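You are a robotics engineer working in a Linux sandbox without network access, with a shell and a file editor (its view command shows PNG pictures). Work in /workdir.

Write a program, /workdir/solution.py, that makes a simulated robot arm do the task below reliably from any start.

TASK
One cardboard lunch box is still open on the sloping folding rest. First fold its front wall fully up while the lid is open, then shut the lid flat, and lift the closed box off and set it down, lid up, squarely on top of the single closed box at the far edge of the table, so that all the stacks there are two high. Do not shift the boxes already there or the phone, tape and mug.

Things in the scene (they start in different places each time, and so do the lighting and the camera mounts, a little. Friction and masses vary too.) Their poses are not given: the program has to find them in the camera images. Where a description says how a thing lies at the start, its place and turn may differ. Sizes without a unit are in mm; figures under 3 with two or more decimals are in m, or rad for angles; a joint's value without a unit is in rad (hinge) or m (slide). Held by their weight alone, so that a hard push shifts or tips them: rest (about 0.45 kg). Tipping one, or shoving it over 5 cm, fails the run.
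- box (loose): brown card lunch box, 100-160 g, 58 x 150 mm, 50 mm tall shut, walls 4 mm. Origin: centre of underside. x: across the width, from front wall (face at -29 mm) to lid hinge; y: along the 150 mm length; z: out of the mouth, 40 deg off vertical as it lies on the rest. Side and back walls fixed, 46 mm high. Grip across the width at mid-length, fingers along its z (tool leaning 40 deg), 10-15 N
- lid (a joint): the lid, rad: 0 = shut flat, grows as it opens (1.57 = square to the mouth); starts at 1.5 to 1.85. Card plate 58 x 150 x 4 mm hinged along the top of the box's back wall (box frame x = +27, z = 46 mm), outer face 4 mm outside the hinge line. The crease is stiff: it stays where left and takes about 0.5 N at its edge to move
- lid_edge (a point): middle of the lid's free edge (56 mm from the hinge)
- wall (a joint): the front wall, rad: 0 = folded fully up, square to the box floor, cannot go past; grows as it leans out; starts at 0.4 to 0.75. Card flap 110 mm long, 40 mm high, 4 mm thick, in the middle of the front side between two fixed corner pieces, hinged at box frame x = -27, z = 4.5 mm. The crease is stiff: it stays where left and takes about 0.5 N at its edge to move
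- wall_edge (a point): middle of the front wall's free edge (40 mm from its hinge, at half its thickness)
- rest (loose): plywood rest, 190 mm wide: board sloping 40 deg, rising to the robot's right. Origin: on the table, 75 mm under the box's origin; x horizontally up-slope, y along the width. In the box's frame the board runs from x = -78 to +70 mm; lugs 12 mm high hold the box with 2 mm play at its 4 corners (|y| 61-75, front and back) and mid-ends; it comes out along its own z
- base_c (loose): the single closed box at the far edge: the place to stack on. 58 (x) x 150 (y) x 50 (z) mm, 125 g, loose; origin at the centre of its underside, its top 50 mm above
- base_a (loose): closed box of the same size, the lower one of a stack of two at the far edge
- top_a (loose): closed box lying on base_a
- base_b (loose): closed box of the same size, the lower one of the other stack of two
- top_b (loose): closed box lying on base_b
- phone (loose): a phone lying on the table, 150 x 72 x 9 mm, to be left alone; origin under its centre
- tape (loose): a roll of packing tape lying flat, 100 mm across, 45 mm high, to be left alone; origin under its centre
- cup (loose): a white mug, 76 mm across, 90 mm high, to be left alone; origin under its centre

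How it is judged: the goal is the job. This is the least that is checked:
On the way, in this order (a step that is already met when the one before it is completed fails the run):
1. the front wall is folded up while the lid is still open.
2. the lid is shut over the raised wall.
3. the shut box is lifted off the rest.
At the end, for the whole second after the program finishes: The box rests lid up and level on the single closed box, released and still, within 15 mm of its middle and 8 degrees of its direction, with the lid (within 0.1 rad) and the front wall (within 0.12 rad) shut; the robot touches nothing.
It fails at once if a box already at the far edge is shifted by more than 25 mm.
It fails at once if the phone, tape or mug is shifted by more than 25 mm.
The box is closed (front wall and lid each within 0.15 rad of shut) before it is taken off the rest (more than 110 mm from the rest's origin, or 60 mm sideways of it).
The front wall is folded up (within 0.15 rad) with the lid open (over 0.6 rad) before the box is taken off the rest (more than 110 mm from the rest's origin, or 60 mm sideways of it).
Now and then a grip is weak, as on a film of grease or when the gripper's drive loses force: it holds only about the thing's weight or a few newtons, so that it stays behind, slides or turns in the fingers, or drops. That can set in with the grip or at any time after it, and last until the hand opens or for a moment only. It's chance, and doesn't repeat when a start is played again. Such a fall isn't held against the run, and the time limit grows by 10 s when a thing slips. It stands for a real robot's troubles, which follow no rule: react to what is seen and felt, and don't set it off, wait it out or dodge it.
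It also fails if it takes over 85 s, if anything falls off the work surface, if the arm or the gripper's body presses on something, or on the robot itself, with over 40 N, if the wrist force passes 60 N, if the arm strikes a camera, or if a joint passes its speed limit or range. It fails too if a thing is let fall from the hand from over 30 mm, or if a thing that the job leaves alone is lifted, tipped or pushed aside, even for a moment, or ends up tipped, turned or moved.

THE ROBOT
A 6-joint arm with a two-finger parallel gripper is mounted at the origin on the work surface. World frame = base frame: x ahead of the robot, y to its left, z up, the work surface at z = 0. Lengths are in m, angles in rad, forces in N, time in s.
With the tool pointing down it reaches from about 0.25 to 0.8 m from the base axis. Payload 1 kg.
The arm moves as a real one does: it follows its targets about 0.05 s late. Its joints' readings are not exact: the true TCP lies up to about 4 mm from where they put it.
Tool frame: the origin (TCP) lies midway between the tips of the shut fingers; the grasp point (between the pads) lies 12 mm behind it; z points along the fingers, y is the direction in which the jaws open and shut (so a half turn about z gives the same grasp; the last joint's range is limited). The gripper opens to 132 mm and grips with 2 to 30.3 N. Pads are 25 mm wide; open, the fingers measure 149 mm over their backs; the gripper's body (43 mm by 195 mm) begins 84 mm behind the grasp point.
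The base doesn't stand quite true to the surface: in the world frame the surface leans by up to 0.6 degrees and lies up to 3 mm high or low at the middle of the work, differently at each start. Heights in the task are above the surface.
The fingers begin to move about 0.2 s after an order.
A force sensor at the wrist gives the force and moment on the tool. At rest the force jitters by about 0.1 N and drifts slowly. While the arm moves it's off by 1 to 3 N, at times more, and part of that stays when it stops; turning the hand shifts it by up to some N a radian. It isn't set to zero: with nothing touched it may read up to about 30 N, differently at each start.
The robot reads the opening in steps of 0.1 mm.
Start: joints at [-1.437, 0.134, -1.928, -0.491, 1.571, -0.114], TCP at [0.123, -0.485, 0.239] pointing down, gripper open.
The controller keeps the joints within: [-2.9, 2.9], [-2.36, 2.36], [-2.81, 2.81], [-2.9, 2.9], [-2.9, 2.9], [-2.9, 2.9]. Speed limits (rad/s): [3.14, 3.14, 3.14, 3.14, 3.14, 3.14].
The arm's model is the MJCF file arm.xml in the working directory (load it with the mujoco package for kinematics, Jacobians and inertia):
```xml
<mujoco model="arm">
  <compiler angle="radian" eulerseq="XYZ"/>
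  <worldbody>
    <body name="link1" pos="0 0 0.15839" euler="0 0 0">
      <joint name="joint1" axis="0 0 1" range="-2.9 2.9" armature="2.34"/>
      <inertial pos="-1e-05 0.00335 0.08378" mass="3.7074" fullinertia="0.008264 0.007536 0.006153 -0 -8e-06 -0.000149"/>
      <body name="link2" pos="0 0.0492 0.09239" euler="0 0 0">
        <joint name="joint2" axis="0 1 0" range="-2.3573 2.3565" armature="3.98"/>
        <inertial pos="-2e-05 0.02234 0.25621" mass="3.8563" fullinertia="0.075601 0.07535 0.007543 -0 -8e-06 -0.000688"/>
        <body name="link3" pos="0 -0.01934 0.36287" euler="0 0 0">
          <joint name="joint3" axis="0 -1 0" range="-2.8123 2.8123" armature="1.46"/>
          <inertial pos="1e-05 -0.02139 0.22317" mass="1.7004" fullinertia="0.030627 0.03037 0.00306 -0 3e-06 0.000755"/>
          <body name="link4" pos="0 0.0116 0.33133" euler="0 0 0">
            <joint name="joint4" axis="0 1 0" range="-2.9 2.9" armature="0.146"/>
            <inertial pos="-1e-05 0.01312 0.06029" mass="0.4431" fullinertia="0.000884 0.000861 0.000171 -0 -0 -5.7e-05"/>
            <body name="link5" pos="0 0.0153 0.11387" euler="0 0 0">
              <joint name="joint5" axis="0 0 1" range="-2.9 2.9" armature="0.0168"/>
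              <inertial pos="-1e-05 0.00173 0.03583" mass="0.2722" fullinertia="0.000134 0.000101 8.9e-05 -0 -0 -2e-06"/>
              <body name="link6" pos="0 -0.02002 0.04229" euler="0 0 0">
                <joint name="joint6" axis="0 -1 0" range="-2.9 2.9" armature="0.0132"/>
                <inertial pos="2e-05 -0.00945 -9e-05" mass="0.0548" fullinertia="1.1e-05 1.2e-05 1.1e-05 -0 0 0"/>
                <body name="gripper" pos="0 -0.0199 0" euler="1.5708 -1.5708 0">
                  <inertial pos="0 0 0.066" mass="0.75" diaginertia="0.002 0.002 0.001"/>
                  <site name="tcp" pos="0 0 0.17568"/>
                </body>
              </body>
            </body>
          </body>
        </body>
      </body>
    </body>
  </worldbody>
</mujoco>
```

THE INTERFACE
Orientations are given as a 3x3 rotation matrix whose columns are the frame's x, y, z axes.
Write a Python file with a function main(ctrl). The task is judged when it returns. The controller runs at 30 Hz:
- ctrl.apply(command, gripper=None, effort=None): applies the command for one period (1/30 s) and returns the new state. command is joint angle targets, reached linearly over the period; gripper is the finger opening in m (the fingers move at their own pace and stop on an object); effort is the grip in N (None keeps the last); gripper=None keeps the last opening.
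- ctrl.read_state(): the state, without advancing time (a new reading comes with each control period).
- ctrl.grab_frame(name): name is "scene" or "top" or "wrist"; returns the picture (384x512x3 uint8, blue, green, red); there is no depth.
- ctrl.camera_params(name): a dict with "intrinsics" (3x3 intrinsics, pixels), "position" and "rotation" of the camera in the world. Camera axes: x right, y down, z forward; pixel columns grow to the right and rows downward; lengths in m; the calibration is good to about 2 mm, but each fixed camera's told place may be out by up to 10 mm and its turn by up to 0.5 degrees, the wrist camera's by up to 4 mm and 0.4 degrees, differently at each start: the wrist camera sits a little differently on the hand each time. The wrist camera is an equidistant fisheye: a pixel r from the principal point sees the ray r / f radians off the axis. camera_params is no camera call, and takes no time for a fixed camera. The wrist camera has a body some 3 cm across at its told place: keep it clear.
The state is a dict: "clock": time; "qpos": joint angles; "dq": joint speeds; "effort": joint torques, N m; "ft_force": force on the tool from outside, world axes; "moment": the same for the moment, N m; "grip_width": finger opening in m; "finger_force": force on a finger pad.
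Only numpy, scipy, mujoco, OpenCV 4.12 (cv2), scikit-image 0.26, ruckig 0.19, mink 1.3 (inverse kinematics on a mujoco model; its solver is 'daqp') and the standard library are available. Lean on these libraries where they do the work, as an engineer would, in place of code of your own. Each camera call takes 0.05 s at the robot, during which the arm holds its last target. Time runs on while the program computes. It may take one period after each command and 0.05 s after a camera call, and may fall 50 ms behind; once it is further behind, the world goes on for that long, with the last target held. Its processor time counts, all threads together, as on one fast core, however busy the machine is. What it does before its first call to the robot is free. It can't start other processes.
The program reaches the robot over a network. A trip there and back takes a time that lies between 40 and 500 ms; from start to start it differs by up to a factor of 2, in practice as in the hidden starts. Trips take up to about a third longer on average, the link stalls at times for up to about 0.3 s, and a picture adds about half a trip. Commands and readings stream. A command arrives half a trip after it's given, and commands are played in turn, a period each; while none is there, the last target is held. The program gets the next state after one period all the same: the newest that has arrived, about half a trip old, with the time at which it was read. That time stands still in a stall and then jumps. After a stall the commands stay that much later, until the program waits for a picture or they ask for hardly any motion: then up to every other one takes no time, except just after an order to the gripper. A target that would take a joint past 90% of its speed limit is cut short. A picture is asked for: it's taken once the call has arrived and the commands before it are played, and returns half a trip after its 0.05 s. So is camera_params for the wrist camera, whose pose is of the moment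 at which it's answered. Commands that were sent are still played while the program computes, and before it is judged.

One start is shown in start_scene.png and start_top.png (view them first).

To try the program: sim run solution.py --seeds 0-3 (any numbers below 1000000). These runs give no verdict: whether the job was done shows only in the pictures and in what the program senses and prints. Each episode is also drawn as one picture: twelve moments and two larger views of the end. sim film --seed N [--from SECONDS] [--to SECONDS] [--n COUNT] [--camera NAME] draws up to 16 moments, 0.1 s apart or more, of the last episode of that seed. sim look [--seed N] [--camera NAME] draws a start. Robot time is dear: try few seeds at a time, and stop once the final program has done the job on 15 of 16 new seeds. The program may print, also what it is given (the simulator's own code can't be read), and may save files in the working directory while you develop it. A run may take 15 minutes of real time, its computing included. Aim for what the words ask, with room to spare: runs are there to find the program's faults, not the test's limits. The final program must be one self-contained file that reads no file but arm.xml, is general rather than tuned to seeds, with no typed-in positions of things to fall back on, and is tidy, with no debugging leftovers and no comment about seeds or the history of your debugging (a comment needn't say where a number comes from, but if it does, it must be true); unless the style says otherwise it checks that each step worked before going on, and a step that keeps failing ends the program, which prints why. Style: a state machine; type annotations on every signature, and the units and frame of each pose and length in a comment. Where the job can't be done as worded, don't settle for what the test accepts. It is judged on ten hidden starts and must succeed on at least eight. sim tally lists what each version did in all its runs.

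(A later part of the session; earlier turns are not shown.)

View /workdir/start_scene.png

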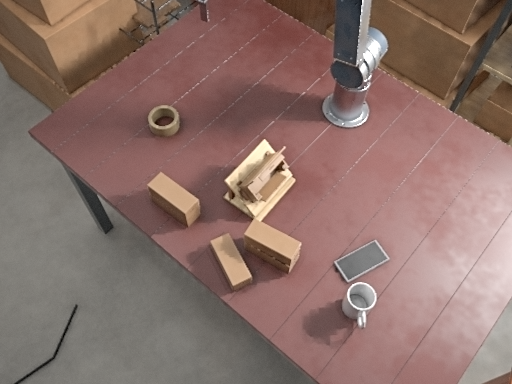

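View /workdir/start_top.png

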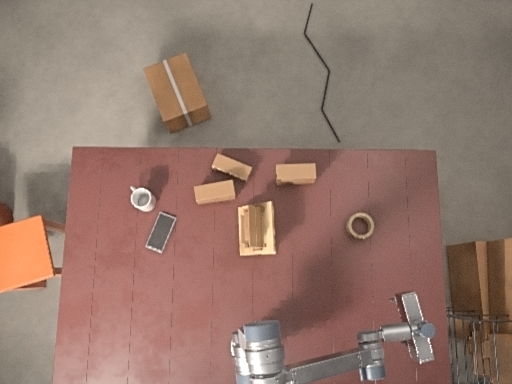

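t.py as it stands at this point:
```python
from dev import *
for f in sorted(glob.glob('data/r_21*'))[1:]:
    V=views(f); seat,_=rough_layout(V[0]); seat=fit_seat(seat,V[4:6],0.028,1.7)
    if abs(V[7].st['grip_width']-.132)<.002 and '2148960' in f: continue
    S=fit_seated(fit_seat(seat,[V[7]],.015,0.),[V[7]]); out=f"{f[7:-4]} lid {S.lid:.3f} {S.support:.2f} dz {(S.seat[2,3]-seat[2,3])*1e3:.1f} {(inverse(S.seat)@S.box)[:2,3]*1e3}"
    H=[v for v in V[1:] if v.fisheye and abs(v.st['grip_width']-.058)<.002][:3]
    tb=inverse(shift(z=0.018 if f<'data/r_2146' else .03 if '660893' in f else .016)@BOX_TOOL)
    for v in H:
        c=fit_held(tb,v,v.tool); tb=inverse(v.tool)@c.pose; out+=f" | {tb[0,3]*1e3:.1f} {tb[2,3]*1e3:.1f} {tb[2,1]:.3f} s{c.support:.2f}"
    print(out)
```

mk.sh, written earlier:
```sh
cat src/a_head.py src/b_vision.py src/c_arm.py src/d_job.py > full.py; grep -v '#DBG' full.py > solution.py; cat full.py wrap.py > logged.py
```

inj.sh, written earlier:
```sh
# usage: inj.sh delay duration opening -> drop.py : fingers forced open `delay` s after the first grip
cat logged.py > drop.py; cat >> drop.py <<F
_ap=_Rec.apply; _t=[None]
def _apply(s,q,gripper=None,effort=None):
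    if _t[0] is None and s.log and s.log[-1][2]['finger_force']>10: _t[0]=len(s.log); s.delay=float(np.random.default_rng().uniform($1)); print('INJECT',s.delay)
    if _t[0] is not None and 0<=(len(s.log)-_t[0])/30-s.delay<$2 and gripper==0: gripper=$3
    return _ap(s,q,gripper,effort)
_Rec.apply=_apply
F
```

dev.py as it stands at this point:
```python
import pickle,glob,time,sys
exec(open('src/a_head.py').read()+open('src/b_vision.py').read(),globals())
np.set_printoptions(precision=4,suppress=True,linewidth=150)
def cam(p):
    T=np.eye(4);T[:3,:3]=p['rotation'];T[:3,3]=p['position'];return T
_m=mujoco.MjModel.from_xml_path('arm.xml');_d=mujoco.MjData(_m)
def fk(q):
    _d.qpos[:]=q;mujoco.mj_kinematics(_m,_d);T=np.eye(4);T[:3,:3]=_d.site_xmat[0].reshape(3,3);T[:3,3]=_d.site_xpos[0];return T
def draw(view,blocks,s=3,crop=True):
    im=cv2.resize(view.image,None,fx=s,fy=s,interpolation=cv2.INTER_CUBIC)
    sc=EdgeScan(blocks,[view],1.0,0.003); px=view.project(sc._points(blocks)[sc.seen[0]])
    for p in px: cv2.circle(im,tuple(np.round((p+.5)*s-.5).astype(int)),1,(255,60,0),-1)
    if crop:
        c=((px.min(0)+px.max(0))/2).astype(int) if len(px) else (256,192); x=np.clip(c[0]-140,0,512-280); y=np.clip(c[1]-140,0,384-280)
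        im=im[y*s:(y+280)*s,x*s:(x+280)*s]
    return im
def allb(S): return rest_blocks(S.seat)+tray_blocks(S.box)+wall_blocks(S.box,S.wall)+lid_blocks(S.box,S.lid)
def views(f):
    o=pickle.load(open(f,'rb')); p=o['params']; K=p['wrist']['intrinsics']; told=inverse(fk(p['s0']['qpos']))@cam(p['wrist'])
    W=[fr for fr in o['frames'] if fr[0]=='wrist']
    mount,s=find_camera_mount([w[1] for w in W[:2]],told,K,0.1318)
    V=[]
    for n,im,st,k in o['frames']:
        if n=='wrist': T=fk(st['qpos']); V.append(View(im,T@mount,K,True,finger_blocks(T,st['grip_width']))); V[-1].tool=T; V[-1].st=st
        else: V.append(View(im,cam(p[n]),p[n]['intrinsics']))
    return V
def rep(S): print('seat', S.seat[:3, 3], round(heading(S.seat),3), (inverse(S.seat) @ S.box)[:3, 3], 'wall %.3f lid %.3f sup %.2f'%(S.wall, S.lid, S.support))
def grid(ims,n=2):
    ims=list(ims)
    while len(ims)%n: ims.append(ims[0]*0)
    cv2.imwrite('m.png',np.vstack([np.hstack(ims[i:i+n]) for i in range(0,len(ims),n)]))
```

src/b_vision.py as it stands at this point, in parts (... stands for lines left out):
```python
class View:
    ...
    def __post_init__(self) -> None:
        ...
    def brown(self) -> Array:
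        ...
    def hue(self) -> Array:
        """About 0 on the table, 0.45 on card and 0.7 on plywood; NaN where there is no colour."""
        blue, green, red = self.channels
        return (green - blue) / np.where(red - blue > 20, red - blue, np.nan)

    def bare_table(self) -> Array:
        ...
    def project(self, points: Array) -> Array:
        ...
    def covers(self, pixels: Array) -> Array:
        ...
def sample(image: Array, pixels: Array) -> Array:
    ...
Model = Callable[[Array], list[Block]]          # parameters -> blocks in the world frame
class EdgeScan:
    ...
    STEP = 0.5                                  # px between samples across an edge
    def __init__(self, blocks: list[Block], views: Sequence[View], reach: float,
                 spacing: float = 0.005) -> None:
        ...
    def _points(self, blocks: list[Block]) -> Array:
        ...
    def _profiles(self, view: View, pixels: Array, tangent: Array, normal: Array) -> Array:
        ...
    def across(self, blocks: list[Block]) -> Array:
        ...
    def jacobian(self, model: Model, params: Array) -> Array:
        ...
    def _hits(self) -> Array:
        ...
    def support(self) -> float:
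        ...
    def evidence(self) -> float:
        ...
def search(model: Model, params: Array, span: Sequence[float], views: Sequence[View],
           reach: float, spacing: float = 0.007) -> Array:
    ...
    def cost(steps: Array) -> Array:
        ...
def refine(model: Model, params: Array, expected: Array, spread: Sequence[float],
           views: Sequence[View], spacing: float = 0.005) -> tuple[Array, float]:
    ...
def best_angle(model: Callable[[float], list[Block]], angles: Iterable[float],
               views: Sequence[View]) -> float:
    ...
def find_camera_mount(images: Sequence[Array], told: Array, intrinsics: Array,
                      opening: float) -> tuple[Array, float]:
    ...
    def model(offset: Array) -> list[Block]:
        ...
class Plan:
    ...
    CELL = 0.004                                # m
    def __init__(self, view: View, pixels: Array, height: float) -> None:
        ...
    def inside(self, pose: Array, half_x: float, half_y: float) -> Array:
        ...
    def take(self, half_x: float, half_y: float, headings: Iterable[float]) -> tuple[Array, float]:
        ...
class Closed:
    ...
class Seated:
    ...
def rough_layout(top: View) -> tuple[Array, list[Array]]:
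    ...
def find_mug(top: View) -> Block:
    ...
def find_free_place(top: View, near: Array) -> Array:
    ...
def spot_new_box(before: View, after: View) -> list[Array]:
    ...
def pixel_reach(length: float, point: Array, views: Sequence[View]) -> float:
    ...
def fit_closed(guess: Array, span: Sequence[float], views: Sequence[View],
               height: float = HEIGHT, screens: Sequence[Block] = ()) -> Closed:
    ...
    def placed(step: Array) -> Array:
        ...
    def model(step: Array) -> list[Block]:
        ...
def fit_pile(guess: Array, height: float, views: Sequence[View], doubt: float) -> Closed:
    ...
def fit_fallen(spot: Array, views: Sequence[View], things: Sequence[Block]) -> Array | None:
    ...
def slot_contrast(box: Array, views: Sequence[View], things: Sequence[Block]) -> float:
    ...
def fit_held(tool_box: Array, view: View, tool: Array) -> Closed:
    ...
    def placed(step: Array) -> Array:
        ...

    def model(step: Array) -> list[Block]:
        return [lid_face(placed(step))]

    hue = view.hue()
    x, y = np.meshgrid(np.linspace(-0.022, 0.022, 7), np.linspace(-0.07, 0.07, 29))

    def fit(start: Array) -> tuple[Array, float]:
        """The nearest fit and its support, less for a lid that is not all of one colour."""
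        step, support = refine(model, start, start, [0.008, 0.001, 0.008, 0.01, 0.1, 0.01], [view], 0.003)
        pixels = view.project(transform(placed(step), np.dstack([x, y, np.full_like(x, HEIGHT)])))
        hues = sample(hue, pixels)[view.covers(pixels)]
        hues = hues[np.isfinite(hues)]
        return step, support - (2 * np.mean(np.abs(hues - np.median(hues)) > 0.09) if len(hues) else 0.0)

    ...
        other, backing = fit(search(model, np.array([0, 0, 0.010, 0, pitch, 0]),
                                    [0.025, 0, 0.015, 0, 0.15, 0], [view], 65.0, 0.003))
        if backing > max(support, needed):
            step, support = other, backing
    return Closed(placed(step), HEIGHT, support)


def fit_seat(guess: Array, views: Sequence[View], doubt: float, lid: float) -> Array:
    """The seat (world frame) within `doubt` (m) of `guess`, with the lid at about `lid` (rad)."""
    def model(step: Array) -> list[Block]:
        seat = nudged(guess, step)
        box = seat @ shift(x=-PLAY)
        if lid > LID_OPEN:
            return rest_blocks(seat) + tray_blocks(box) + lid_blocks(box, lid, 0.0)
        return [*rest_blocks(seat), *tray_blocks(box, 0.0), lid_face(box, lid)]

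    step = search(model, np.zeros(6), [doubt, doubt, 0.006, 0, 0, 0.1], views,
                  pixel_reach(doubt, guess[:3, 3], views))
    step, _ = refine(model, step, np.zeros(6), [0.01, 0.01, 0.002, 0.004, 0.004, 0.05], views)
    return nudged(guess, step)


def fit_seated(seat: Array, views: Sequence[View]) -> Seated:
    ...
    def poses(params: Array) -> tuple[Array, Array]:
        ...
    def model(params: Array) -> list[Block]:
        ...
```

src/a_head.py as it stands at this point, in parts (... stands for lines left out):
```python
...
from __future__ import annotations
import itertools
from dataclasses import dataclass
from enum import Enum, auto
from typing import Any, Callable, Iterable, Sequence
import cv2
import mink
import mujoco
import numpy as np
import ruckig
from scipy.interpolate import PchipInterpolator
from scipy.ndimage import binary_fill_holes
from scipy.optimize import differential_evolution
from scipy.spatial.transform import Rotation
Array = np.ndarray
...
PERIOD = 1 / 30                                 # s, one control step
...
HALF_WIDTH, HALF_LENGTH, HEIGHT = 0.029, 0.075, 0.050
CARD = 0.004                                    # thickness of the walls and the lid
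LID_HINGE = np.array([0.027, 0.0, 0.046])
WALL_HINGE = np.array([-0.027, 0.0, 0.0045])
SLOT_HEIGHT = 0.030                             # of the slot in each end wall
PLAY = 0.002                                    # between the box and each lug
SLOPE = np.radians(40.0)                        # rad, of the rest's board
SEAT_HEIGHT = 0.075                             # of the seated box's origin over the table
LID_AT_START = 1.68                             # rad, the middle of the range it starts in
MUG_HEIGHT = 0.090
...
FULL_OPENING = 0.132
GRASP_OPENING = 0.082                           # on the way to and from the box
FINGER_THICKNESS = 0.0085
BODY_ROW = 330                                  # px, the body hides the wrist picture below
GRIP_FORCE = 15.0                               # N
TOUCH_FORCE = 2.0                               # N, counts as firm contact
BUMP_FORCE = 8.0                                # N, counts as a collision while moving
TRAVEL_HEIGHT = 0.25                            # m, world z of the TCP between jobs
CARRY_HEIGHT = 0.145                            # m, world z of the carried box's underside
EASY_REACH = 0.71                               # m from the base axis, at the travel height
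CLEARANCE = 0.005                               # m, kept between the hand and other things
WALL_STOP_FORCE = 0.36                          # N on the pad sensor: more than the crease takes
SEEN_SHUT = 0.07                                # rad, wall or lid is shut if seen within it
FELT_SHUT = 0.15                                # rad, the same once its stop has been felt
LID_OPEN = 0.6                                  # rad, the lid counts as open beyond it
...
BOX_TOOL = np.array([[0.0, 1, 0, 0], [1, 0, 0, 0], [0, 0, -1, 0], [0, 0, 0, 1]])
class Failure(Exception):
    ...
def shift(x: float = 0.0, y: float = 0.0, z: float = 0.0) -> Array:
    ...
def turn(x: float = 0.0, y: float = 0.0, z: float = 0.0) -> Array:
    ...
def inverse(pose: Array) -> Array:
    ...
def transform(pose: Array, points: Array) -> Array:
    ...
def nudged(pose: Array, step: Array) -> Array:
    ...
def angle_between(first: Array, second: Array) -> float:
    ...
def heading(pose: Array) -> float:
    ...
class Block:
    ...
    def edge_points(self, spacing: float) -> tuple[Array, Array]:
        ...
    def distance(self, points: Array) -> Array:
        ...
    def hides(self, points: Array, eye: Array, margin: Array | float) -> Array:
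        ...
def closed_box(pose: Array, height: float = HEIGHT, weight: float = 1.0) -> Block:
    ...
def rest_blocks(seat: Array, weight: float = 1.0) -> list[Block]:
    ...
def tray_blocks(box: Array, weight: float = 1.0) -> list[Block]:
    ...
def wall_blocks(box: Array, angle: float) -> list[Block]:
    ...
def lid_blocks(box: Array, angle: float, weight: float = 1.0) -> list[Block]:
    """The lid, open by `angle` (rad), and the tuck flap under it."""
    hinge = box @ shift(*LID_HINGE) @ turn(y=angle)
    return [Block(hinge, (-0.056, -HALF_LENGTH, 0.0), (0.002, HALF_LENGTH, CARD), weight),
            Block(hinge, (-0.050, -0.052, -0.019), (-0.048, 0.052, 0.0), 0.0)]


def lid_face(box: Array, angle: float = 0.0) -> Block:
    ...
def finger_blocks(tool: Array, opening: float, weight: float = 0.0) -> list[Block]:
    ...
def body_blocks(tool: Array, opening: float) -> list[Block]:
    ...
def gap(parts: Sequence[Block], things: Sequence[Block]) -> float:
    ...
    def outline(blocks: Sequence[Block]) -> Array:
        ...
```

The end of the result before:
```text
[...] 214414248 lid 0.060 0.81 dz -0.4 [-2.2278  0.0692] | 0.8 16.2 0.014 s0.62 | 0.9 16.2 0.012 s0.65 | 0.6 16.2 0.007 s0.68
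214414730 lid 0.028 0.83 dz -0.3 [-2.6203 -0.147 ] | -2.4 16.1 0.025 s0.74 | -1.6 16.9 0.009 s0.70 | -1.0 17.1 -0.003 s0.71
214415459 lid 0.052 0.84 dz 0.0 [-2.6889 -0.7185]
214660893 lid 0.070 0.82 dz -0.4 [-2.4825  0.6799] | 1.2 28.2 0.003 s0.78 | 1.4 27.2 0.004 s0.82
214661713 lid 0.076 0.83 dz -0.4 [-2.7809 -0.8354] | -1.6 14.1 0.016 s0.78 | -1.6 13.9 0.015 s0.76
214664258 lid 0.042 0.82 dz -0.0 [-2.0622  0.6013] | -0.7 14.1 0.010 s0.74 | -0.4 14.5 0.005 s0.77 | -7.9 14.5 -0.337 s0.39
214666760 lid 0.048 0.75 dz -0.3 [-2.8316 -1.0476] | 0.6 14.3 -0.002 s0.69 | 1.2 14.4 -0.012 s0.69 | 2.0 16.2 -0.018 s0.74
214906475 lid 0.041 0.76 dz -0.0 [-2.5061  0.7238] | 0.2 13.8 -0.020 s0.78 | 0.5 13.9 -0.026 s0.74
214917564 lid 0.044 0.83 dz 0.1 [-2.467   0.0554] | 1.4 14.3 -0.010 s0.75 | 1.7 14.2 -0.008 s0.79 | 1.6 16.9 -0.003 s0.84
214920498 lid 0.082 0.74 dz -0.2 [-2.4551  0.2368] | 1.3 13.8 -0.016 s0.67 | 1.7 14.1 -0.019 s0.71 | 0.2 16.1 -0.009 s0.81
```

```bash
cd /workdir; python - <<'E'
def sub(s,a,b):
    assert a in s,a
    return s.replace(a,b)
s=open('src/b_vision.py').read()
s=sub(s,"np.where(red - blue > 20, red - blue, np.nan)","np.where((red - blue > 25) & (red < 240), red - blue, np.nan)").replace("NaN where there is no colour.","NaN in glare and on grey.")
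a=s.index("    def fit(start: Array)"); b=s.index("def fit_seat(")
s=s[:a]+'''    def fit(start: Array) -> tuple[Closed, float]:
        """The nearest fit and its merit: its support, less for a lid that is not all one colour."""
        step, support = refine(model, start, start, [0.008, 0.001, 0.008, 0.01, 0.1, 0.01], [view], 0.003)
        pixels = view.project(transform(placed(step), np.dstack([x, y, np.full_like(x, HEIGHT)])))
        hues = sample(hue, pixels)[view.covers(pixels)]
        hues = hues[np.isfinite(hues)]
        stray = np.mean(np.abs(hues - np.median(hues)) > 0.12) if len(hues) else 0.0
        return Closed(placed(step), HEIGHT, support), support - min(2 * stray, 0.15)

    best, merit = fit(np.zeros(6))
    merit += 0.08                               # it takes a clearly better fit to say that it moved
    for pitch in (0.0, 0.25, -0.25, 0.5, -0.5):
        if merit > 0.82:
            break
        other = fit(search(model, np.array([0, 0, 0.010, 0, pitch, 0]), [0.025, 0, 0.015, 0, 0.15, 0], [view], 65.0, 0.003))
        if other[1] > merit:
            best, merit = other
    return best


'''+s[b:]
open('src/b_vision.py','w').write(s)
E
sh mk.sh; python t.py | cut -c1-10,50-; sim run logged.py --seeds 15-22 | grep -v -E "SURVEY|FIND_BASE|FIND_REST|drawn|printed|FOLD|GRASP|LIFT|CARRY|PLACE|CHECK"
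```

```text
214286282 ] | 0.8 17.2 0.004 s0.79 | 0.4 17.0 0.006 s0.70
214293504 ] | 0.9 17.0 -0.007 s0.79 | -0.2 15.9 0.012 s0.80
214300522 ] | -0.8 17.2 0.006 s0.75 | 6.0 10.6 -0.072 s0.79 | 6.6 10.8 -0.070 s0.71
214302723 ] | -1.9 16.2 0.009 s0.81 | 5.4 10.3 -0.071 s0.81 | 1.1 10.5 -0.063 s0.82
214388908 ] | -0.6 16.3 0.011 s0.79 | -0.3 16.7 0.004 s0.82 | 0.2 16.8 -0.004 s0.78
214388936  | -0.5 16.4 0.001 s0.76 | -0.7 16.3 0.005 s0.78 | -1.3 15.7 0.018 s0.77
214390135 ] | 0.5 16.8 -0.004 s0.72 | 0.1 17.1 -0.004 s0.76 | -0.3 17.0 0.005 s0.83
214391035 
214413177 ] | 0.8 16.5 -0.009 s0.74 | 1.1 16.9 -0.014 s0.70 | 0.4 16.8 -0.000 s0.68
214414248 ] | 0.8 16.2 0.014 s0.74 | 0.9 16.2 0.012 s0.81 | 0.6 16.2 0.007 s0.68
214414730 ] | -2.4 16.1 0.025 s0.77 | -1.6 16.9 0.009 s0.81 | -1.0 17.1 -0.003 s0.77
214415459 
214660893 ] | 1.2 28.2 0.003 s0.78 | 1.4 27.2 0.004 s0.82
214661713 ] | -1.6 14.1 0.016 s0.80 | -1.6 13.9 0.015 s0.81
214664258 ] | -0.7 14.1 0.010 s0.78 | -0.4 14.5 0.005 s0.80 | -9.3 16.4 -0.326 s0.56
214666760 ] | 0.6 14.3 -0.002 s0.69 | 1.2 14.4 -0.012 s0.71 | 2.0 16.2 -0.018 s0.74
214906475 ] | 0.2 13.8 -0.020 s0.78 | 0.5 13.9 -0.026 s0.74
214917564  | 1.4 14.3 -0.010 s0.75 | 1.7 14.2 -0.008 s0.79 | 1.6 16.9 -0.003 s0.84
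214920498 ] | 1.3 13.8 -0.016 s0.67 | 1.7 14.1 -0.019 s0.71 | 0.2 16.1 -0.009 s0.81
seed 15: ran (37.99 s, 1.49 s of it while the program computed)
  peaks (forces smoothed over 0.04 s; joint_speed as a share of its limit): {'wrist_N': 7.4, 'joint_speed': 0.64}
    [[0.87, 0.58], [0.58, 0.67], [0.55, 0.75]] [0.608 0.436]
      9.4 s  lid at 1.65 rad, wall at 0.83 rad
        0.7875707861240403 [0.4667 0.1695 0.0718]
     14.3 s  the wall is felt at its stop
     16.4 s  lid at 1.67 rad, wall at -0.00 rad
        0.7905891773792414 [0.4665 0.1686 0.0713]
     16.4 s  SHUT_LID
     21.8 s  the lid is firm at 0.03 rad
     23.5 s  lid at 0.06 rad
        0.816856445815727 [0.4665 0.1678 0.0715]
       grasp 0.082 [-0.     0.     0.016]
       held 0.6844568192634893 [0.0006 0.0004 0.014 ] -0.007720385846906251
     26.3 s  gripped 57.8 mm with 15.0 N
       held 0.6734939207953792 [0.001  0.0004 0.0142] -0.016680033906885404
       held 0.8303870455078457 [0.0001 0.0005 0.0139] 0.0009474071146021056
     36.6 s  the box is 1.6 mm and 0.0 degrees off the base
        0.8698603417499956 [-0.0003 -0.0016 -0.0018]
     36.6 s  done: the closed box lies on the single box
    data/r_215078592.pkl
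seed 16: ran (35.66 s, 1.46 s of it while the program computed)
  peaks (forces smoothed over 0.04 s; joint_speed as a share of its limit): {'wrist_N': 7.41, 'joint_speed': 0.48}
    [[0.85, 0.49], [0.59, 0.78], [0.63, 0.89]] [0.4  0.36]
      8.1 s  lid at 1.51 rad, wall at 0.65 rad
        0.7949073028556093 [ 0.4211 -0.1123  0.0771]
     12.5 s  the wall is felt at its stop
     14.7 s  lid at 1.52 rad, wall at 0.00 rad
        0.7811957968340221 [ 0.4205 -0.1125  0.0768]
     14.7 s  SHUT_LID
     20.0 s  the lid is firm at 0.04 rad
     21.7 s  lid at 0.08 rad
        0.7276957778416517 [ 0.4204 -0.1129  0.0773]
       grasp 0.082 [0.    0.    0.016]
       held 0.7062157736647696 [0.001  0.0002 0.0141] -0.0047892926828443025
     24.5 s  gripped 57.8 mm with 15.0 N
       held 0.7351348708782878 [0.0013 0.0002 0.0143] -0.007270854948872319
       held 0.675537037618813 [0.0005 0.0002 0.014 ] 0.0044290665582661926
     34.3 s  the box is 2.4 mm and 0.0 degrees off the base
        0.8634766915014812 [-0.0003 -0.0024  0.0009]
     34.3 s  done: the closed box lies on the single box
    data/r_215078526.pkl
seed 17: ran (36.02 s, 1.43 s of it while the program computed)
  peaks (forces smoothed over 0.04 s; joint_speed as a share of its limit): {'wrist_N': 7.56, 'joint_speed': 0.64}
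    [[0.86, 0.54], [0.62, 0.76], [0.58, 0.83]] [0.568 0.452]
      8.2 s  lid at 1.54 rad, wall at 0.80 rad
        0.7932724728547143 [ 0.5049 -0.0515  0.0746]
     13.0 s  the wall is felt at its stop
     15.2 s  lid at 1.55 rad, wall at -0.00 rad
        0.8029619193749742 [ 0.5043 -0.0517  0.0738]
     15.2 s  SHUT_LID
     20.5 s  the lid is firm at 0.04 rad
     22.2 s  lid at 0.05 rad
        0.8214445256269896 [ 0.5039 -0.0525  0.0743]
       grasp 0.082 [-0.     0.     0.016]
       held 0.7499716915582356 [0.0003 0.0005 0.0137] 0.004869840532769886
     25.0 s  gripped 57.8 mm with 15.0 N
       held 0.7412309035037955 [0.0011 0.0005 0.014 ] -0.00438449375028036
       held 0.7120269714699438 [0.0006 0.0006 0.0138] 0.0032316020084576227
     34.6 s  the box is 0.8 mm and 0.0 degrees off the base
        0.8721674379095974 [-0.0006 -0.0005 -0.0001]
     34.6 s  done: the closed box lies on the single box
    data/r_215078176.pkl
seed 18: ran (33.8 s, 1.13 s of it while the program computed)
  peaks (forces smoothed over 0.04 s; joint_speed as a share of its limit): {'wrist_N': 9.06, 'joint_speed': 0.56}
    [[0.83, 0.51], [0.62, 0.77], [0.56, 0.74]] [0.592 0.4  ]
      7.6 s  lid at 1.51 rad, wall at 0.46 rad
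        0.8100736779950516 [ 0.4324 -0.0052  0.0746]
     11.7 s  the wall is felt at its stop
     13.8 s  lid at 1.52 rad, wall at -0.01 rad
        0.7932959970510388 [ 0.4319 -0.0053  0.0741]
     13.8 s  SHUT_LID
     19.0 s  the lid is firm at 0.04 rad
     20.6 s  lid at 0.04 rad
        0.8215731548575255 [ 0.4314 -0.0054  0.0742]
       grasp 0.082 [-0.    -0.     0.016]
       held 0.771189254263173 [-0.0001  0.0004  0.0145] -0.009062430402834167
     23.4 s  gripped 57.8 mm with 15.0 N
       held 0.7877121937015782 [0.     0.0004 0.0145] -0.011072173442689463
       held 0.818882248558841 [-0.0003  0.0004  0.014 ] -0.002062402447985531
     32.4 s  the box is 1.1 mm and 0.1 degrees off the base
        0.8877681802554303 [-0.0003  0.0011  0.0003]
     32.4 s  done: the closed box lies on the single box
    data/r_215076485.pkl
seed 19: ran (34.77 s, 1.38 s of it while the program computed)
  peaks (forces smoothed over 0.04 s; joint_speed as a share of its limit): {'wrist_N': 7.78, 'joint_speed': 0.56}
    [[0.87, 0.46], [0.59, 0.7], [0.47, 0.68]] [0.62  0.524]
      7.8 s  lid at 1.79 rad, wall at 0.57 rad
        0.7857888562442237 [ 0.5183 -0.0356  0.0737]
     12.2 s  the wall is felt at its stop
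     14.3 s  lid at 1.80 rad, wall at -0.00 rad
        0.7933622345600914 [ 0.5179 -0.0356  0.0736]
     14.3 s  SHUT_LID
     20.1 s  the lid is firm at 0.01 rad
     21.7 s  lid at 0.03 rad
        0.8191348592971117 [ 0.5174 -0.0361  0.0731]
       grasp 0.082 [ 0.    -0.     0.016]
       held 0.7260483124669879 [-0.0001  0.0006  0.0147] -0.002139342879455255
     24.4 s  gripped 57.8 mm with 15.0 N
       held 0.7922739607672538 [-0.0007  0.0006  0.015 ] -0.0043504504670841574
       held 0.6408608310170226 [-0.0006  0.0006  0.0152] -0.01807557684086411
     33.4 s  the box is 0.8 mm and 0.2 degrees off the base
        0.8420062574995569 [-0.0002  0.0007 -0.0001]
     33.4 s  done: the closed box lies on the single box
    data/r_215097280.pkl
seed 20: ran (36.18 s, 1.39 s of it while the program computed)
  peaks (forces smoothed over 0.04 s; joint_speed as a share of its limit): {'wrist_N': 6.59, 'joint_speed': 0.64}
    [[0.65, 0.44], [0.53, 0.72], [0.5, 0.87]] [0.608 0.444]
      8.3 s  lid at 1.58 rad, wall at 0.67 rad
        0.7922782550541743 [ 0.4178 -0.139   0.0743]
     12.8 s  the wall is felt at its stop
     14.9 s  lid at 1.58 rad, wall at -0.00 rad
        0.7606830542037106 [ 0.4177 -0.139   0.0742]
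     14.9 s  SHUT_LID
     20.2 s  the lid is firm at 0.03 rad
     21.9 s  lid at 0.08 rad
        0.7911011446481464 [ 0.4168 -0.1401  0.0743]
       grasp 0.082 [0.    0.    0.016]
       held 0.7185147220180148 [-0.      0.0002  0.0131] 0.010776683282487234
     24.6 s  gripped 57.8 mm with 15.0 N
       held 0.7644050776958465 [0.0009 0.0002 0.0137] -0.002635130994857301
       held 0.7230267243823786 [0.0013 0.0003 0.014 ] -0.005705450547416268
     34.8 s  the box is 2.6 mm and 0.0 degrees off the base
        0.8494829911561239 [-0.0006 -0.0025 -0.0011]
     34.8 s  done: the closed box lies on the single box
    data/r_215099222.pkl
seed 21: ran (35.33 s, 1.24 s of it while the program computed)
  peaks (forces smoothed over 0.04 s; joint_speed as a share of its limit): {'wrist_N': 6.24, 'joint_speed': 0.63}
    [[0.62, 0.43], [0.54, 0.68], [0.55, 0.78]] [0.572 0.512]
      8.1 s  lid at 1.55 rad, wall at 0.76 rad
        0.8058179667992094 [0.5259 0.1178 0.0748]
     12.8 s  the wall is felt at its stop
     14.9 s  lid at 1.56 rad, wall at 0.01 rad
        0.8110706315100568 [0.5254 0.1176 0.0744]
     14.9 s  SHUT_LID
     20.2 s  the lid is firm at 0.03 rad
     21.9 s  lid at 0.05 rad
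        0.821655194535566 [0.5254 0.117  0.0747]
       grasp 0.082 [ 0.    -0.     0.016]
       held 0.7866807484078682 [-0.0014  0.0001  0.0145] 0.010916687976360423
     24.7 s  gripped 57.8 mm with 15.0 N
       held 0.8091238876183827 [-0.0009  0.0001  0.0149] 0.0018306544835621312
       held 0.7080588539441427 [-0.      0.0001  0.0151] -0.015159772284605948
     34.0 s  the box is 0.3 mm and 0.1 degrees off the base
        0.8449127889541258 [ 0.0002 -0.0003 -0.0006]
     34.0 s  done: the closed box lies on the single box
    data/r_215098696.pkl
seed 22: ran (36.41 s, 1.18 s of it while the program computed)
  peaks (forces smoothed over 0.04 s; joint_speed as a share of its limit): {'wrist_N': 7.79, 'joint_speed': 0.64}
    [[0.89, 0.51], [0.58, 0.77], [0.47, 0.77]] [0.536 0.468]
      8.9 s  lid at 1.50 rad, wall at 0.82 rad
        0.786576433349092 [ 0.5163 -0.0447  0.0725]
     13.7 s  the wall is felt at its stop
     15.8 s  lid at 1.52 rad, wall at -0.01 rad
        0.7818107054926609 [ 0.5161 -0.0456  0.0714]
     15.8 s  SHUT_LID
     21.0 s  the lid is firm at 0.05 rad
     22.7 s  lid at 0.06 rad
        0.8130759531987533 [ 0.5167 -0.0469  0.0718]
       grasp 0.082 [0.    0.    0.016]
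       held 0.7615867753823599 [-0.0009  0.0002  0.0132] 0.019747947735874433
     25.4 s  gripped 57.8 mm with 15.0 N
       held 0.8399267232134229 [-0.0002  0.0002  0.0138] 0.0013487349857513706
       held 0.814163884236699 [0.0002 0.0003 0.0136] 0.0013842863034034297
     35.0 s  the box is 0.6 mm and 0.0 degrees off the base
        0.8523791145129376 [ 0.0006  0.0002 -0.0016]
     35.0 s  done: the closed box lies on the single box
    data/r_215098948.pkl
8 run
```

```bash
cd /workdir; cat > t2.py <<'E'
from dev import *
for f in sorted(glob.glob('data/r_21*'))[int(sys.argv[1]):]:
    o=pickle.load(open(f,'rb')); L=o['log']
    idx=[i for i,l in enumerate(L) if abs(l[2]['grip_width']-.058)<.0015 and l[1]==0]
    if not idx: continue
    run=[i for i in idx if i+8 in idx and i-3 in idx]
    ff=np.array([L[i][2]['finger_force'] for i in run])
    V=views(f); seat,g=rough_layout(V[0]); fits=[[fit_pile(x,h,[V[2]],.03) for h in (.05,.1)] for x in g]; fits.sort(key=lambda p:p[1].support-p[0].support)
    P=[closed_box(p.pose,p.height) for p in (fits[1][1],fits[2][1])]; seat=fit_seat(seat,V[4:6],.03,1.7)
    tb=inverse(shift(z=.016)@BOX_TOOL); Ts=[fk(L[i][2]['qpos'])@tb for i in run[::2]]
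    gr=[gap([closed_box(T)],rest_blocks(seat)) for T in Ts if np.linalg.norm(T[:3,3]-seat[:3,3])>.027]
    p=np.array([fk(L[i][2]['qpos'])[:3,3] for i in run]); t=np.array([L[i][2]['clock'] for i in run])
    pc=np.array([(fk(L[i][0])@tb@shift(z=.025))[:3,3] for i in run]); acc=np.linalg.norm(pc[4:]-2*pc[2:-2]+pc[:-4],axis=1)*225
    H=min(gap(body_blocks(fk(l[2]['qpos']),l[2]['grip_width'])+finger_blocks(fk(l[2]['qpos']),l[2]['grip_width']),P) for l in L[::6])
    print(f[7:-4],'ff min %.1f'%ff.min(),'rest %.3f'%min(gr),'stacks %.3f'%min(gap([closed_box(T)],P) for T in Ts),'acc %.1f'%acc.max(),'hand %.3f'%H)
E
python t2.py 1
```

```text
214286282 ff min 15.0 rest 0.028 stacks 0.039 acc 1.0 hand 0.031
214293504 ff min 15.0 rest 0.027 stacks 0.033 acc 0.8 hand 0.040
214300522 ff min 15.0 rest 0.026 stacks 0.044 acc 1.5 hand 0.047
214302723 ff min 15.0 rest 0.026 stacks 0.046 acc 1.5 hand 0.046
214388908 ff min 15.0 rest 0.020 stacks 0.038 acc 1.1 hand 0.022
214388936 ff min 15.0 rest 0.022 stacks 0.034 acc 1.1 hand 0.054
214390135 ff min 15.0 rest 0.026 stacks 0.045 acc 1.1 hand 0.056
214413177 ff min 15.0 rest 0.027 stacks 0.048 acc 1.1 hand 0.046
214414248 ff min 15.0 rest 0.027 stacks 0.048 acc 1.1 hand 0.054
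214414730 ff min 15.0 rest 0.027 stacks 0.046 acc 1.1 hand 0.049
Traceback (most recent call last):
  File "/workdir/t2.py", line 13, in <module>
    pc=np.array([(fk(L[i][0])@tb@shift(z=.025))[:3,3] for i in run]); acc=np.linalg.norm(pc[4:]-2*pc[2:-2]+pc[:-4],axis=1)*225
                                                                          ~~~~~~~~~~~~~~^^^^^^^^^^^^^^^^^^^^^^^^^^^^^^^^^^
numpy.exceptions.AxisError: axis 1 is out of bounds for array of dimension 1
```

```bash
cd /workdir; sed -i 's/    ff=np.array/    if len(run)<20: continue\n    ff=np.array/' t2.py; python t2.py 12; sh inj.sh 0.3,1.6 0.6 0.062; sim run drop.py --seeds 23-25 | grep -v -E "SURVEY|FIND_BASE|FIND_REST|drawn|printed|^        0|FOLD|wall"
```

```text
214660893 ff min 15.0 rest 0.029 stacks 0.032 acc 1.0 hand 0.007
214661713 ff min 15.0 rest 0.027 stacks 0.054 acc 0.4 hand 0.042
214664258 ff min 14.7 rest 0.023 stacks 0.039 acc 58.5 hand 0.016
214666760 ff min 14.8 rest -0.005 stacks -0.005 acc 47.5 hand 0.010
214906475 ff min 15.0 rest 0.026 stacks 0.054 acc 0.6 hand 0.012
214917564 ff min 15.0 rest 0.000 stacks 0.000 acc 55.1 hand 0.010
214920498 ff min 15.0 rest -0.003 stacks -0.003 acc 75.4 hand 0.006
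215076485 ff min 15.0 rest 0.027 stacks 0.024 acc 2.0 hand 0.006
215078176 ff min 15.0 rest 0.027 stacks 0.004 acc 2.0 hand 0.042
215078526 ff min 15.0 rest 0.027 stacks 0.050 acc 2.1 hand 0.050
215078592 ff min 15.0 rest 0.027 stacks 0.044 acc 1.7 hand 0.038
215097280 ff min 15.0 rest 0.027 stacks 0.041 acc 1.9 hand 0.050
215098696 ff min 15.0 rest 0.026 stacks 0.049 acc 2.0 hand 0.043
215098948 ff min 15.0 rest 0.027 stacks 0.030 acc 2.0 hand 0.039
215099222 ff min 15.0 rest 0.027 stacks 0.047 acc 2.0 hand 0.046
seed 23: ran (54.3 s, 1.66 s of it while the program computed)
  peaks (forces smoothed over 0.04 s; joint_speed as a share of its limit): {'wrist_N': 14.57, 'joint_speed': 0.59}
    [[0.78, 0.46], [0.6, 0.83], [0.54, 0.84]] [0.58 0.44]
     15.1 s  SHUT_LID
     20.3 s  the lid is firm at 0.04 rad
     21.9 s  lid at 0.04 rad
     21.9 s  GRASP
       grasp 0.082 [0.    0.    0.016]
    INJECT 0.5633958807906605
       held 0.7774345145886203 [-0.001   0.0002  0.0141] 0.008839022449868816
     24.7 s  gripped 57.8 mm with 15.0 N
     24.7 s  LIFT
       held 0.6076548935151568 [0.0008 0.0003 0.014 ] -0.015719703488387228
     26.0 s  the grip is weak: 4.2 N, the box moved 2 mm
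     26.0 s  PUT_BACK
     29.3 s  lid at 0.56 rad
     29.3 s  SHUT_LID
     35.4 s  the lid is not felt to be firm
     37.0 s  lid at 0.59 rad
     37.0 s  SHUT_LID
     43.4 s  the lid is not felt to be firm
     45.1 s  lid at 0.58 rad
     45.1 s  SHUT_LID
     51.1 s  the lid is not felt to be firm
     52.8 s  lid at 0.58 rad
    Giving up: SHUT_LID was tried 4 times without success
    data/r_215168687.pkl
seed 24: ran (37.66 s, 1.41 s of it while the program computed)
  peaks (forces smoothed over 0.04 s; joint_speed as a share of its limit): {'wrist_N': 6.74, 'joint_speed': 0.51}
    [[0.84, 0.53], [0.59, 0.74], [0.55, 0.73]] [0.6   0.452]
     14.6 s  SHUT_LID
     20.0 s  the lid is firm at 0.03 rad
     21.8 s  lid at 0.05 rad
     21.8 s  GRASP
       grasp 0.082 [-0.     0.     0.016]
    INJECT 1.4235448074660642
       held 0.7471414985281698 [-0.0004  0.0002  0.0145] 0.011178800927748733
     24.6 s  gripped 57.8 mm with 15.0 N
     24.6 s  LIFT
       held 0.8045702928237701 [-0.0002  0.0003  0.0145] 0.007126843247680822
     26.0 s  CARRY
     27.2 s  FIND_BOX
       fallen [0.528 0.064] [0.5545 0.0748 0.0282] [-0.7282 -0.6853  0.0019] [(1.3920530080795288, np.float64(1.0976530203100776)), (5.680466651916504, np.float64(5.974866639685954))]
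     33.3 s  RIGHT_BOX
    Giving up: there is no free place on the table to set the box down
    data/r_215161582.pkl
seed 25: ran (65.23 s, 1.43 s of it while the program computed)
  peaks (forces smoothed over 0.04 s; joint_speed as a share of its limit): {'wrist_N': 7.29, 'joint_speed': 0.59}
    [[0.9, 0.52], [0.61, 0.77], [0.52, 0.82]] [0.636 0.396]
     14.4 s  SHUT_LID
     19.8 s  the lid is firm at 0.06 rad
     21.5 s  lid at 0.04 rad
     21.5 s  GRASP
       grasp 0.082 [-0.     0.     0.016]
    INJECT 1.393593622532663
       held 0.8133121068988528 [-0.0015  0.0002  0.0144] 0.016946429131840787
     24.2 s  gripped 57.8 mm with 15.0 N
     24.2 s  LIFT
       held 0.8287765121176129 [-0.0012  0.0001  0.0145] 0.010924078766737533
     25.5 s  CARRY
     26.7 s  FIND_BOX
       fallen [ 0.54  -0.088] [ 0.566 -0.062  0.028] [-0.7213 -0.6926 -0.0019] [(1.5543571710586548, np.float64(1.248612377709932)), (5.7135162353515625, np.float64(6.019261028700285))]
     32.4 s  RIGHT_BOX
       fallen [0.48  0.134] [ 0.4791  0.1429 -0.0016] [0.0007 0.0004 1.    ] [(1.7025258541107178, np.float64(4.4025249220405716)), (0.809222400188446, np.float64(-1.8907766677414075))]
     46.0 s  GRASP
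       grasp 0.082 [ 0.    -0.     0.016]
       held 0.8645547231038412 [0.0002 0.0001 0.0156] 0.0055663149865373615
     49.3 s  gripped 57.8 mm with 15.0 N
     49.3 s  LIFT
       held 0.8597154596022197 [0.0001 0.0001 0.0155] 0.007345830421274048
     50.6 s  CARRY
     53.0 s  PLACE
       held 0.7290648892521858 [-0.0006  0.0001  0.0155] 0.013910219314158156
     57.7 s  CHECK_STACK
     58.9 s  the box is 2.0 mm and 0.0 degrees off the base
     63.8 s  done: the closed box lies on the single box
    data/r_215173847.pkl
3 run
```

```bash
cd /workdir; cat > t.py <<'E'
from dev import *
f='data/r_215078176.pkl'; o=pickle.load(open(f,'rb')); L=o['log']; V=views(f)
seat,g=rough_layout(V[0]); fits=[[fit_pile(x,h,[V[2]],.03) for h in (.05,.1)] for x in g]; fits.sort(key=lambda p:p[1].support-p[0].support)
P=[closed_box(p.pose,p.height) for p in (fits[1][1],fits[2][1])]; tb=inverse(shift(z=.016)@BOX_TOOL)
for l in L[::8]:
    if abs(l[2]['grip_width']-.058)<.0015 and l[1]==0: T=fk(l[2]['qpos'])@tb; print(round(l[2]['clock'],1),T[:3,3],round(gap([closed_box(T)],P),3))
ims=[cv2.resize(V[3].image,(672,504))]
V=views('data/r_215168687.pkl'); ims+=[cv2.resize(V[i].image,(672,504)) for i in (9,10,11)]
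V=views('data/r_215161582.pkl'); ims+=[cv2.resize(V[0].image,(672,504)),cv2.resize(cv2.cvtColor(V[0].bare_table().astype(np.uint8)*255,cv2.COLOR_GRAY2BGR),(672,504))]
for f,i in (('215078176',5),('215173847',6),('215097280',5)):
    V=views(f'data/r_{f}.pkl'); seat,_=rough_layout(V[0]); seat=fit_seat(seat,V[4:6],0.028,1.7); S=fit_seated(seat,[V[i]]); B=allb(S); B[-1].weight=1; ims.append(cv2.resize(draw(V[i],B)[60:690],(672,504)))
grid(ims,3)
E
python t.py
```

View /workdir/m.png

```text
24.7 [ 0.5037 -0.0524  0.0738] 0.055
25.1 [ 0.5036 -0.0524  0.0738] 0.055
25.4 [ 0.5024 -0.0525  0.0741] 0.055
25.6 [ 0.5043 -0.0429  0.0863] 0.067
25.9 [ 0.5062 -0.0348  0.0954] 0.076
26.5 [ 0.5061 -0.0344  0.0956] 0.077
26.8 [ 0.5078 -0.031   0.0978] 0.08
27.0 [ 0.5084 -0.0321  0.1215] 0.087
27.3 [ 0.5092 -0.032   0.1417] 0.091
27.6 [ 0.5123 -0.03    0.1457] 0.091
27.8 [ 0.5516 -0.0014  0.1455] 0.088
28.1 [0.6073 0.0386 0.1458] 0.078
28.4 [0.6538 0.0722 0.1459] 0.048
28.6 [0.6688 0.0822 0.1428] 0.044
28.9 [0.6663 0.0821 0.0924] 0.005
29.4 [0.6667 0.0829 0.0892] 0.004
29.7 [0.6666 0.0829 0.0883] 0.004
30.0 [0.6666 0.083  0.0794] 0.004
30.2 [0.6662 0.0827 0.0608] 0.004
30.5 [0.6664 0.0824 0.0517] 0.004
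30.8 [0.6665 0.0824 0.0517] 0.004
31.1 [0.6665 0.0824 0.0517] 0.004
31.3 [0.6668 0.0824 0.0511] 0.004
31.6 [0.6665 0.0824 0.0492] 0.004
31.9 [0.6666 0.0824 0.048 ] 0.004
```

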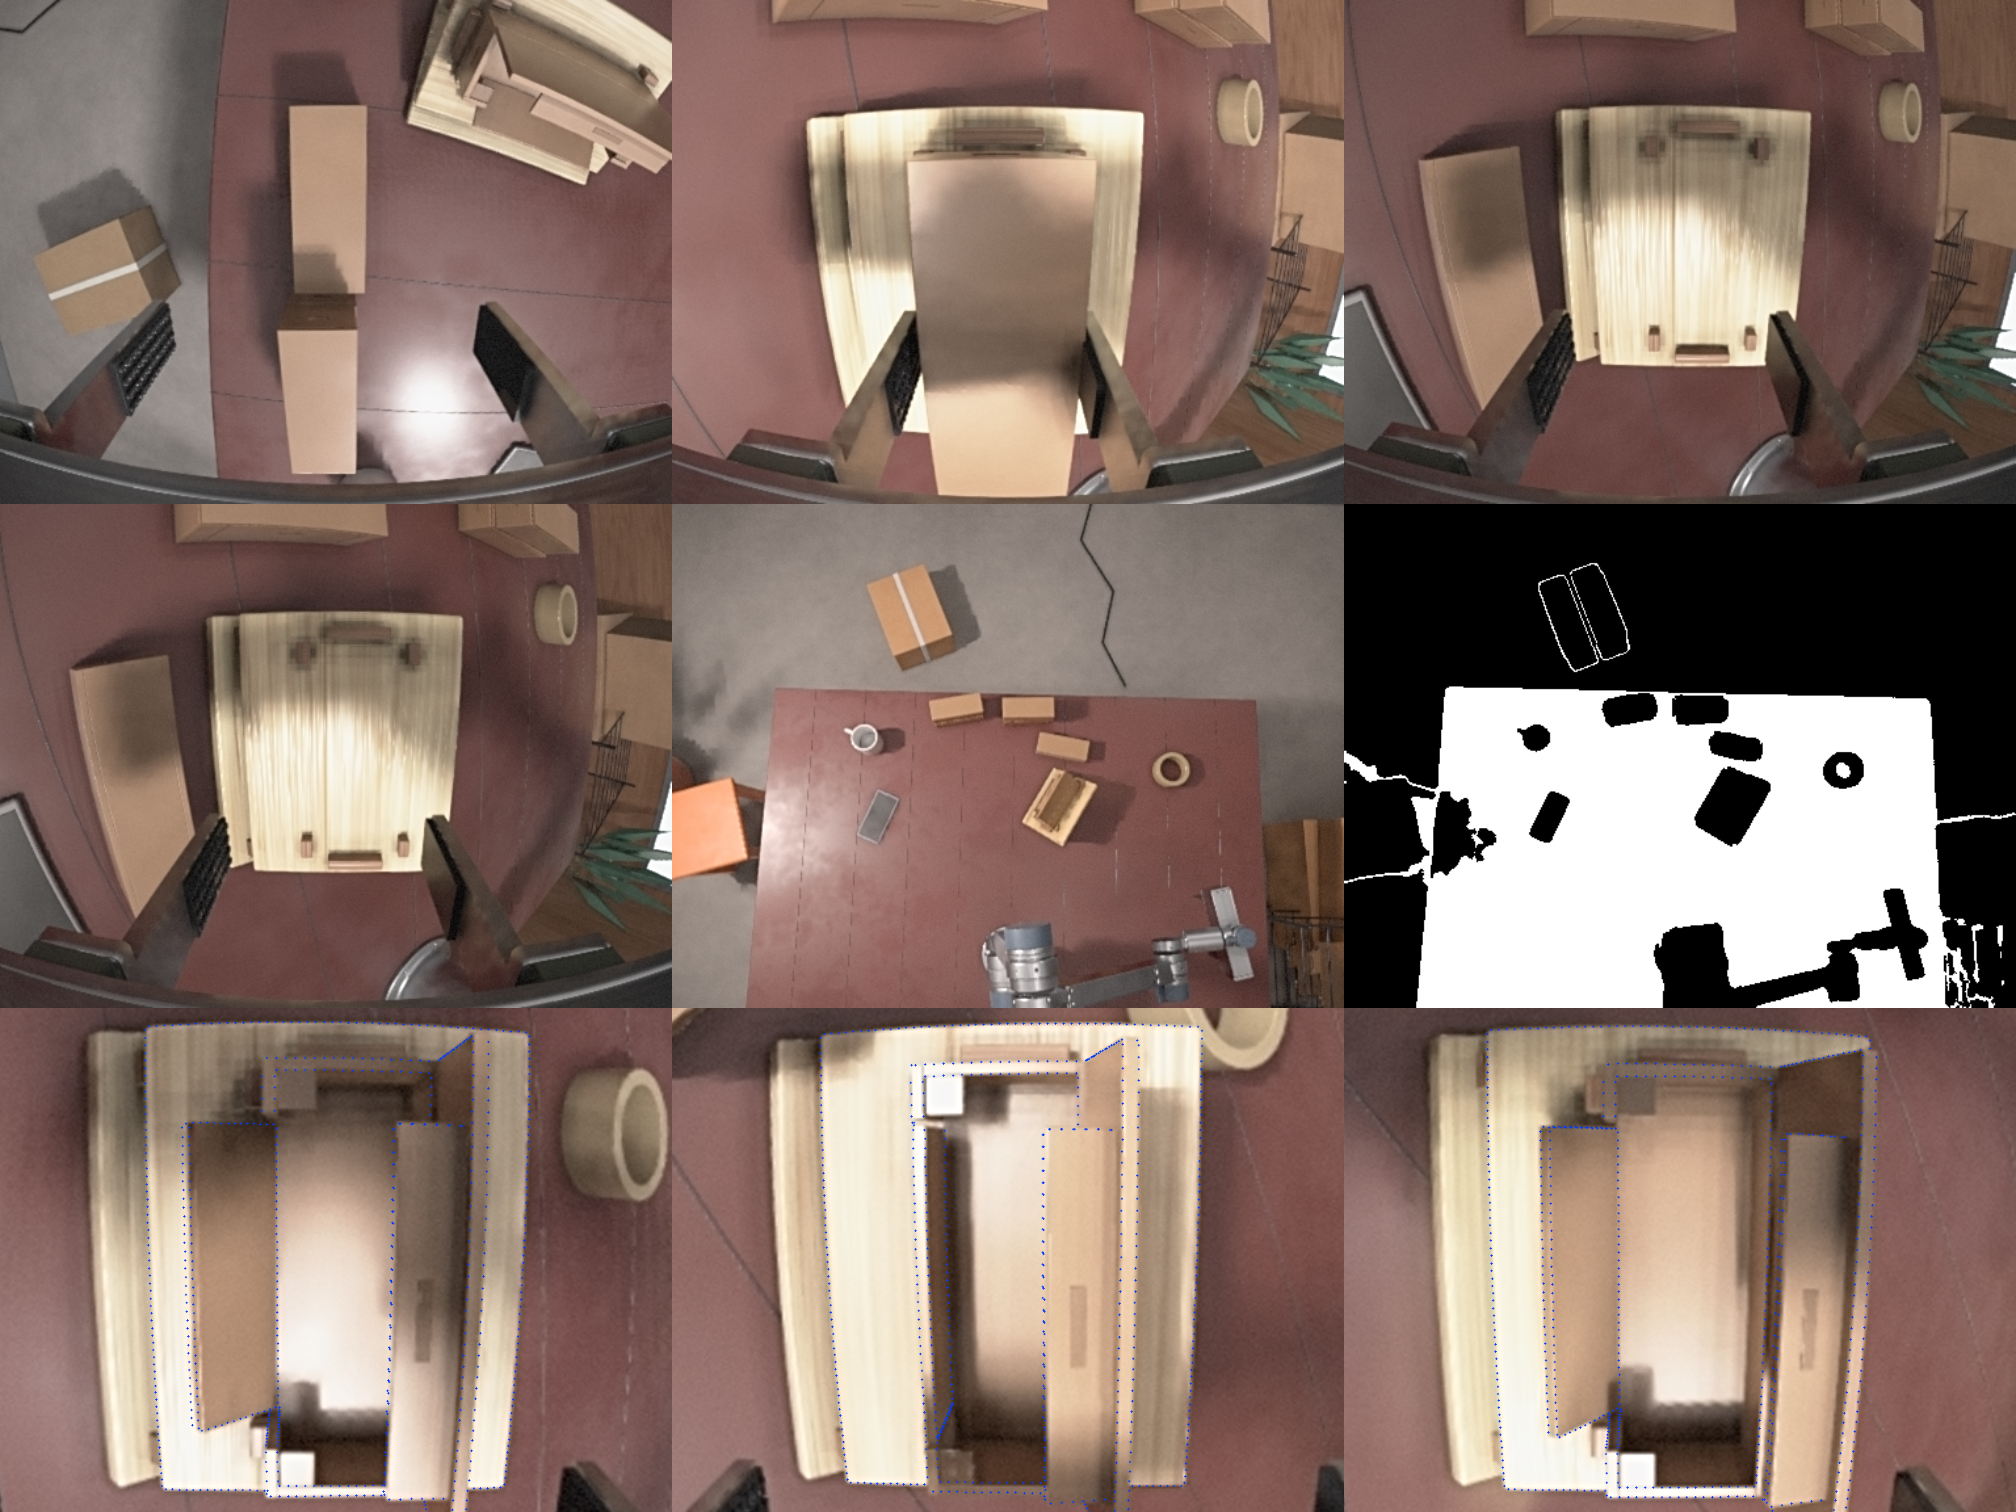

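```bash
cd /workdir; sed -i 's/(-0.050, -0.052, -0.019), (-0.048, 0.052, 0.0), 0.0)/(-0.050, -0.052, -0.019), (-0.0495, 0.052, 0.0), weight)/' src/a_head.py; cat > t.py <<'E'
from dev import *
def own(S,v):
    sc=[Block(b.pose,b.low,b.high,0) for b in rest_blocks(S.seat)]
    return EdgeScan([lid_face(S.box,S.lid)],[v],1.0,0.003).support()
for f in sorted(glob.glob('data/r_21*'))[9:]:
    V=views(f); o=pickle.load(open(f,'rb'))
    seat,_=rough_layout(V[0]); seat=fit_seat(seat,V[4:6],0.028,1.7); S0=fit_seated(seat,V[4:6]); S1=fit_seated(fit_seat(S0.seat,[V[6]],.012,S0.lid),[V[6]])
    L=[l[2] for l in o['log'] if V[6].st['clock']<l[2]['clock']<V[7].st['clock'] and l[2]['finger_force']>0.8]
    if not L: continue
    T=fk(L[0]['qpos']); S2=fit_seated(fit_seat(S0.seat,[V[7]],.012,0.),[V[7]])
    print(f[7:-4],'lid %.2f wall %.2f %.2f'%(S0.lid,S0.wall,S1.wall),[round(float((inverse(S.box)@T)[2,3]*1e3-50),1) for S in (S0,S1,S2)],'sup %.2f %.2f %.2f own %.2f'%(S0.support,S1.support,S2.support,own(S2,V[7])))
    if '168687' in f:
        for v in V[10:13]:
            s=fit_seat(S0.seat,[v],.012,0.); S=fit_seated(s,[v]); print('  empty',S.lid,S.support,own(S,v)); S.lid=0; print(own(S,v))
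E
python t.py
```

```text
214413177 lid 1.71 wall 0.69 -0.02 [1.1, 0.4, 0.8] sup 0.75 0.80 0.76 own 0.68
214414248 lid 1.78 wall 0.51 -0.01 [0.8, 0.1, 1.7] sup 0.79 0.81 0.82 own 0.77
214414730 lid 1.61 wall 0.57 -0.01 [1.0, 0.7, 1.1] sup 0.81 0.84 0.83 own 0.79
214415459 lid 1.75 wall 0.73 -0.01 [1.0, 0.6, 2.0] sup 0.81 0.85 0.84 own 0.80
214660893 lid 1.82 wall 0.43 -0.01 [1.7, 0.8, 2.9] sup 0.81 0.84 0.82 own 0.79
214661713 lid 1.75 wall 0.75 -0.01 [1.1, 0.8, 2.3] sup 0.81 0.84 0.83 own 0.79
214664258 lid 1.82 wall 0.57 -0.01 [0.5, 0.4, 1.4] sup 0.82 0.83 0.82 own 0.79
214666760 lid 1.71 wall 0.72 -0.01 [0.8, 0.6, 1.2] sup 0.76 0.80 0.75 own 0.66
214906475 lid 1.66 wall 0.75 -0.01 [0.6, 1.1, 1.1] sup 0.79 0.83 0.76 own 0.69
214917564 lid 1.62 wall 0.46 -0.01 [1.8, 1.7, 1.9] sup 0.80 0.84 0.83 own 0.78
214920498 lid 1.57 wall 0.46 -0.01 [1.5, 1.7, 2.1] sup 0.79 0.79 0.74 own 0.65
215076485 lid 1.52 wall 0.47 0.00 [1.8, 2.2, 2.3] sup 0.81 0.79 0.82 own 0.78
215078176 lid 1.55 wall 0.80 -0.00 [1.1, 1.8, 2.1] sup 0.79 0.80 0.82 own 0.81
215078526 lid 1.51 wall 0.65 0.00 [1.1, 1.4, 1.5] sup 0.76 0.76 0.73 own 0.63
215078592 lid 1.65 wall 0.83 -0.00 [0.6, 1.5, 1.8] sup 0.80 0.80 0.82 own 0.77
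215097280 lid 1.79 wall 0.57 -0.00 [0.1, 0.5, 1.2] sup 0.78 0.79 0.82 own 0.79
215098696 lid 1.55 wall 0.76 0.01 [1.2, 1.5, 1.5] sup 0.80 0.81 0.82 own 0.77
215098948 lid 1.50 wall 0.82 0.01 [0.9, 2.1, 2.5] sup 0.76 0.78 0.81 own 0.78
215099222 lid 1.58 wall 0.68 0.00 [1.3, 1.3, 2.1] sup 0.79 0.77 0.79 own 0.76
215161582 lid 1.61 wall 0.46 -0.00 [0.6, 1.2, 1.4] sup 0.78 0.77 0.81 own 0.78
215168687 lid 1.54 wall 0.81 0.02 [1.6, 1.8, 1.9] sup 0.83 0.82 0.81 own 0.77
  empty 0.5511135409319698 0.683138715901115 0.5054700704300461
0.3979162832120513
  empty 0.5827552832278278 0.7130426981663011 0.5740701012169394
0.4197596542587946
  empty 0.5756285613331356 0.7113272043114359 0.565888599065191
0.39697540885178145
215173847 lid 1.72 wall 0.66 -0.00 [2.1, 2.7, 2.3] sup 0.78 0.77 0.80 own 0.76
```

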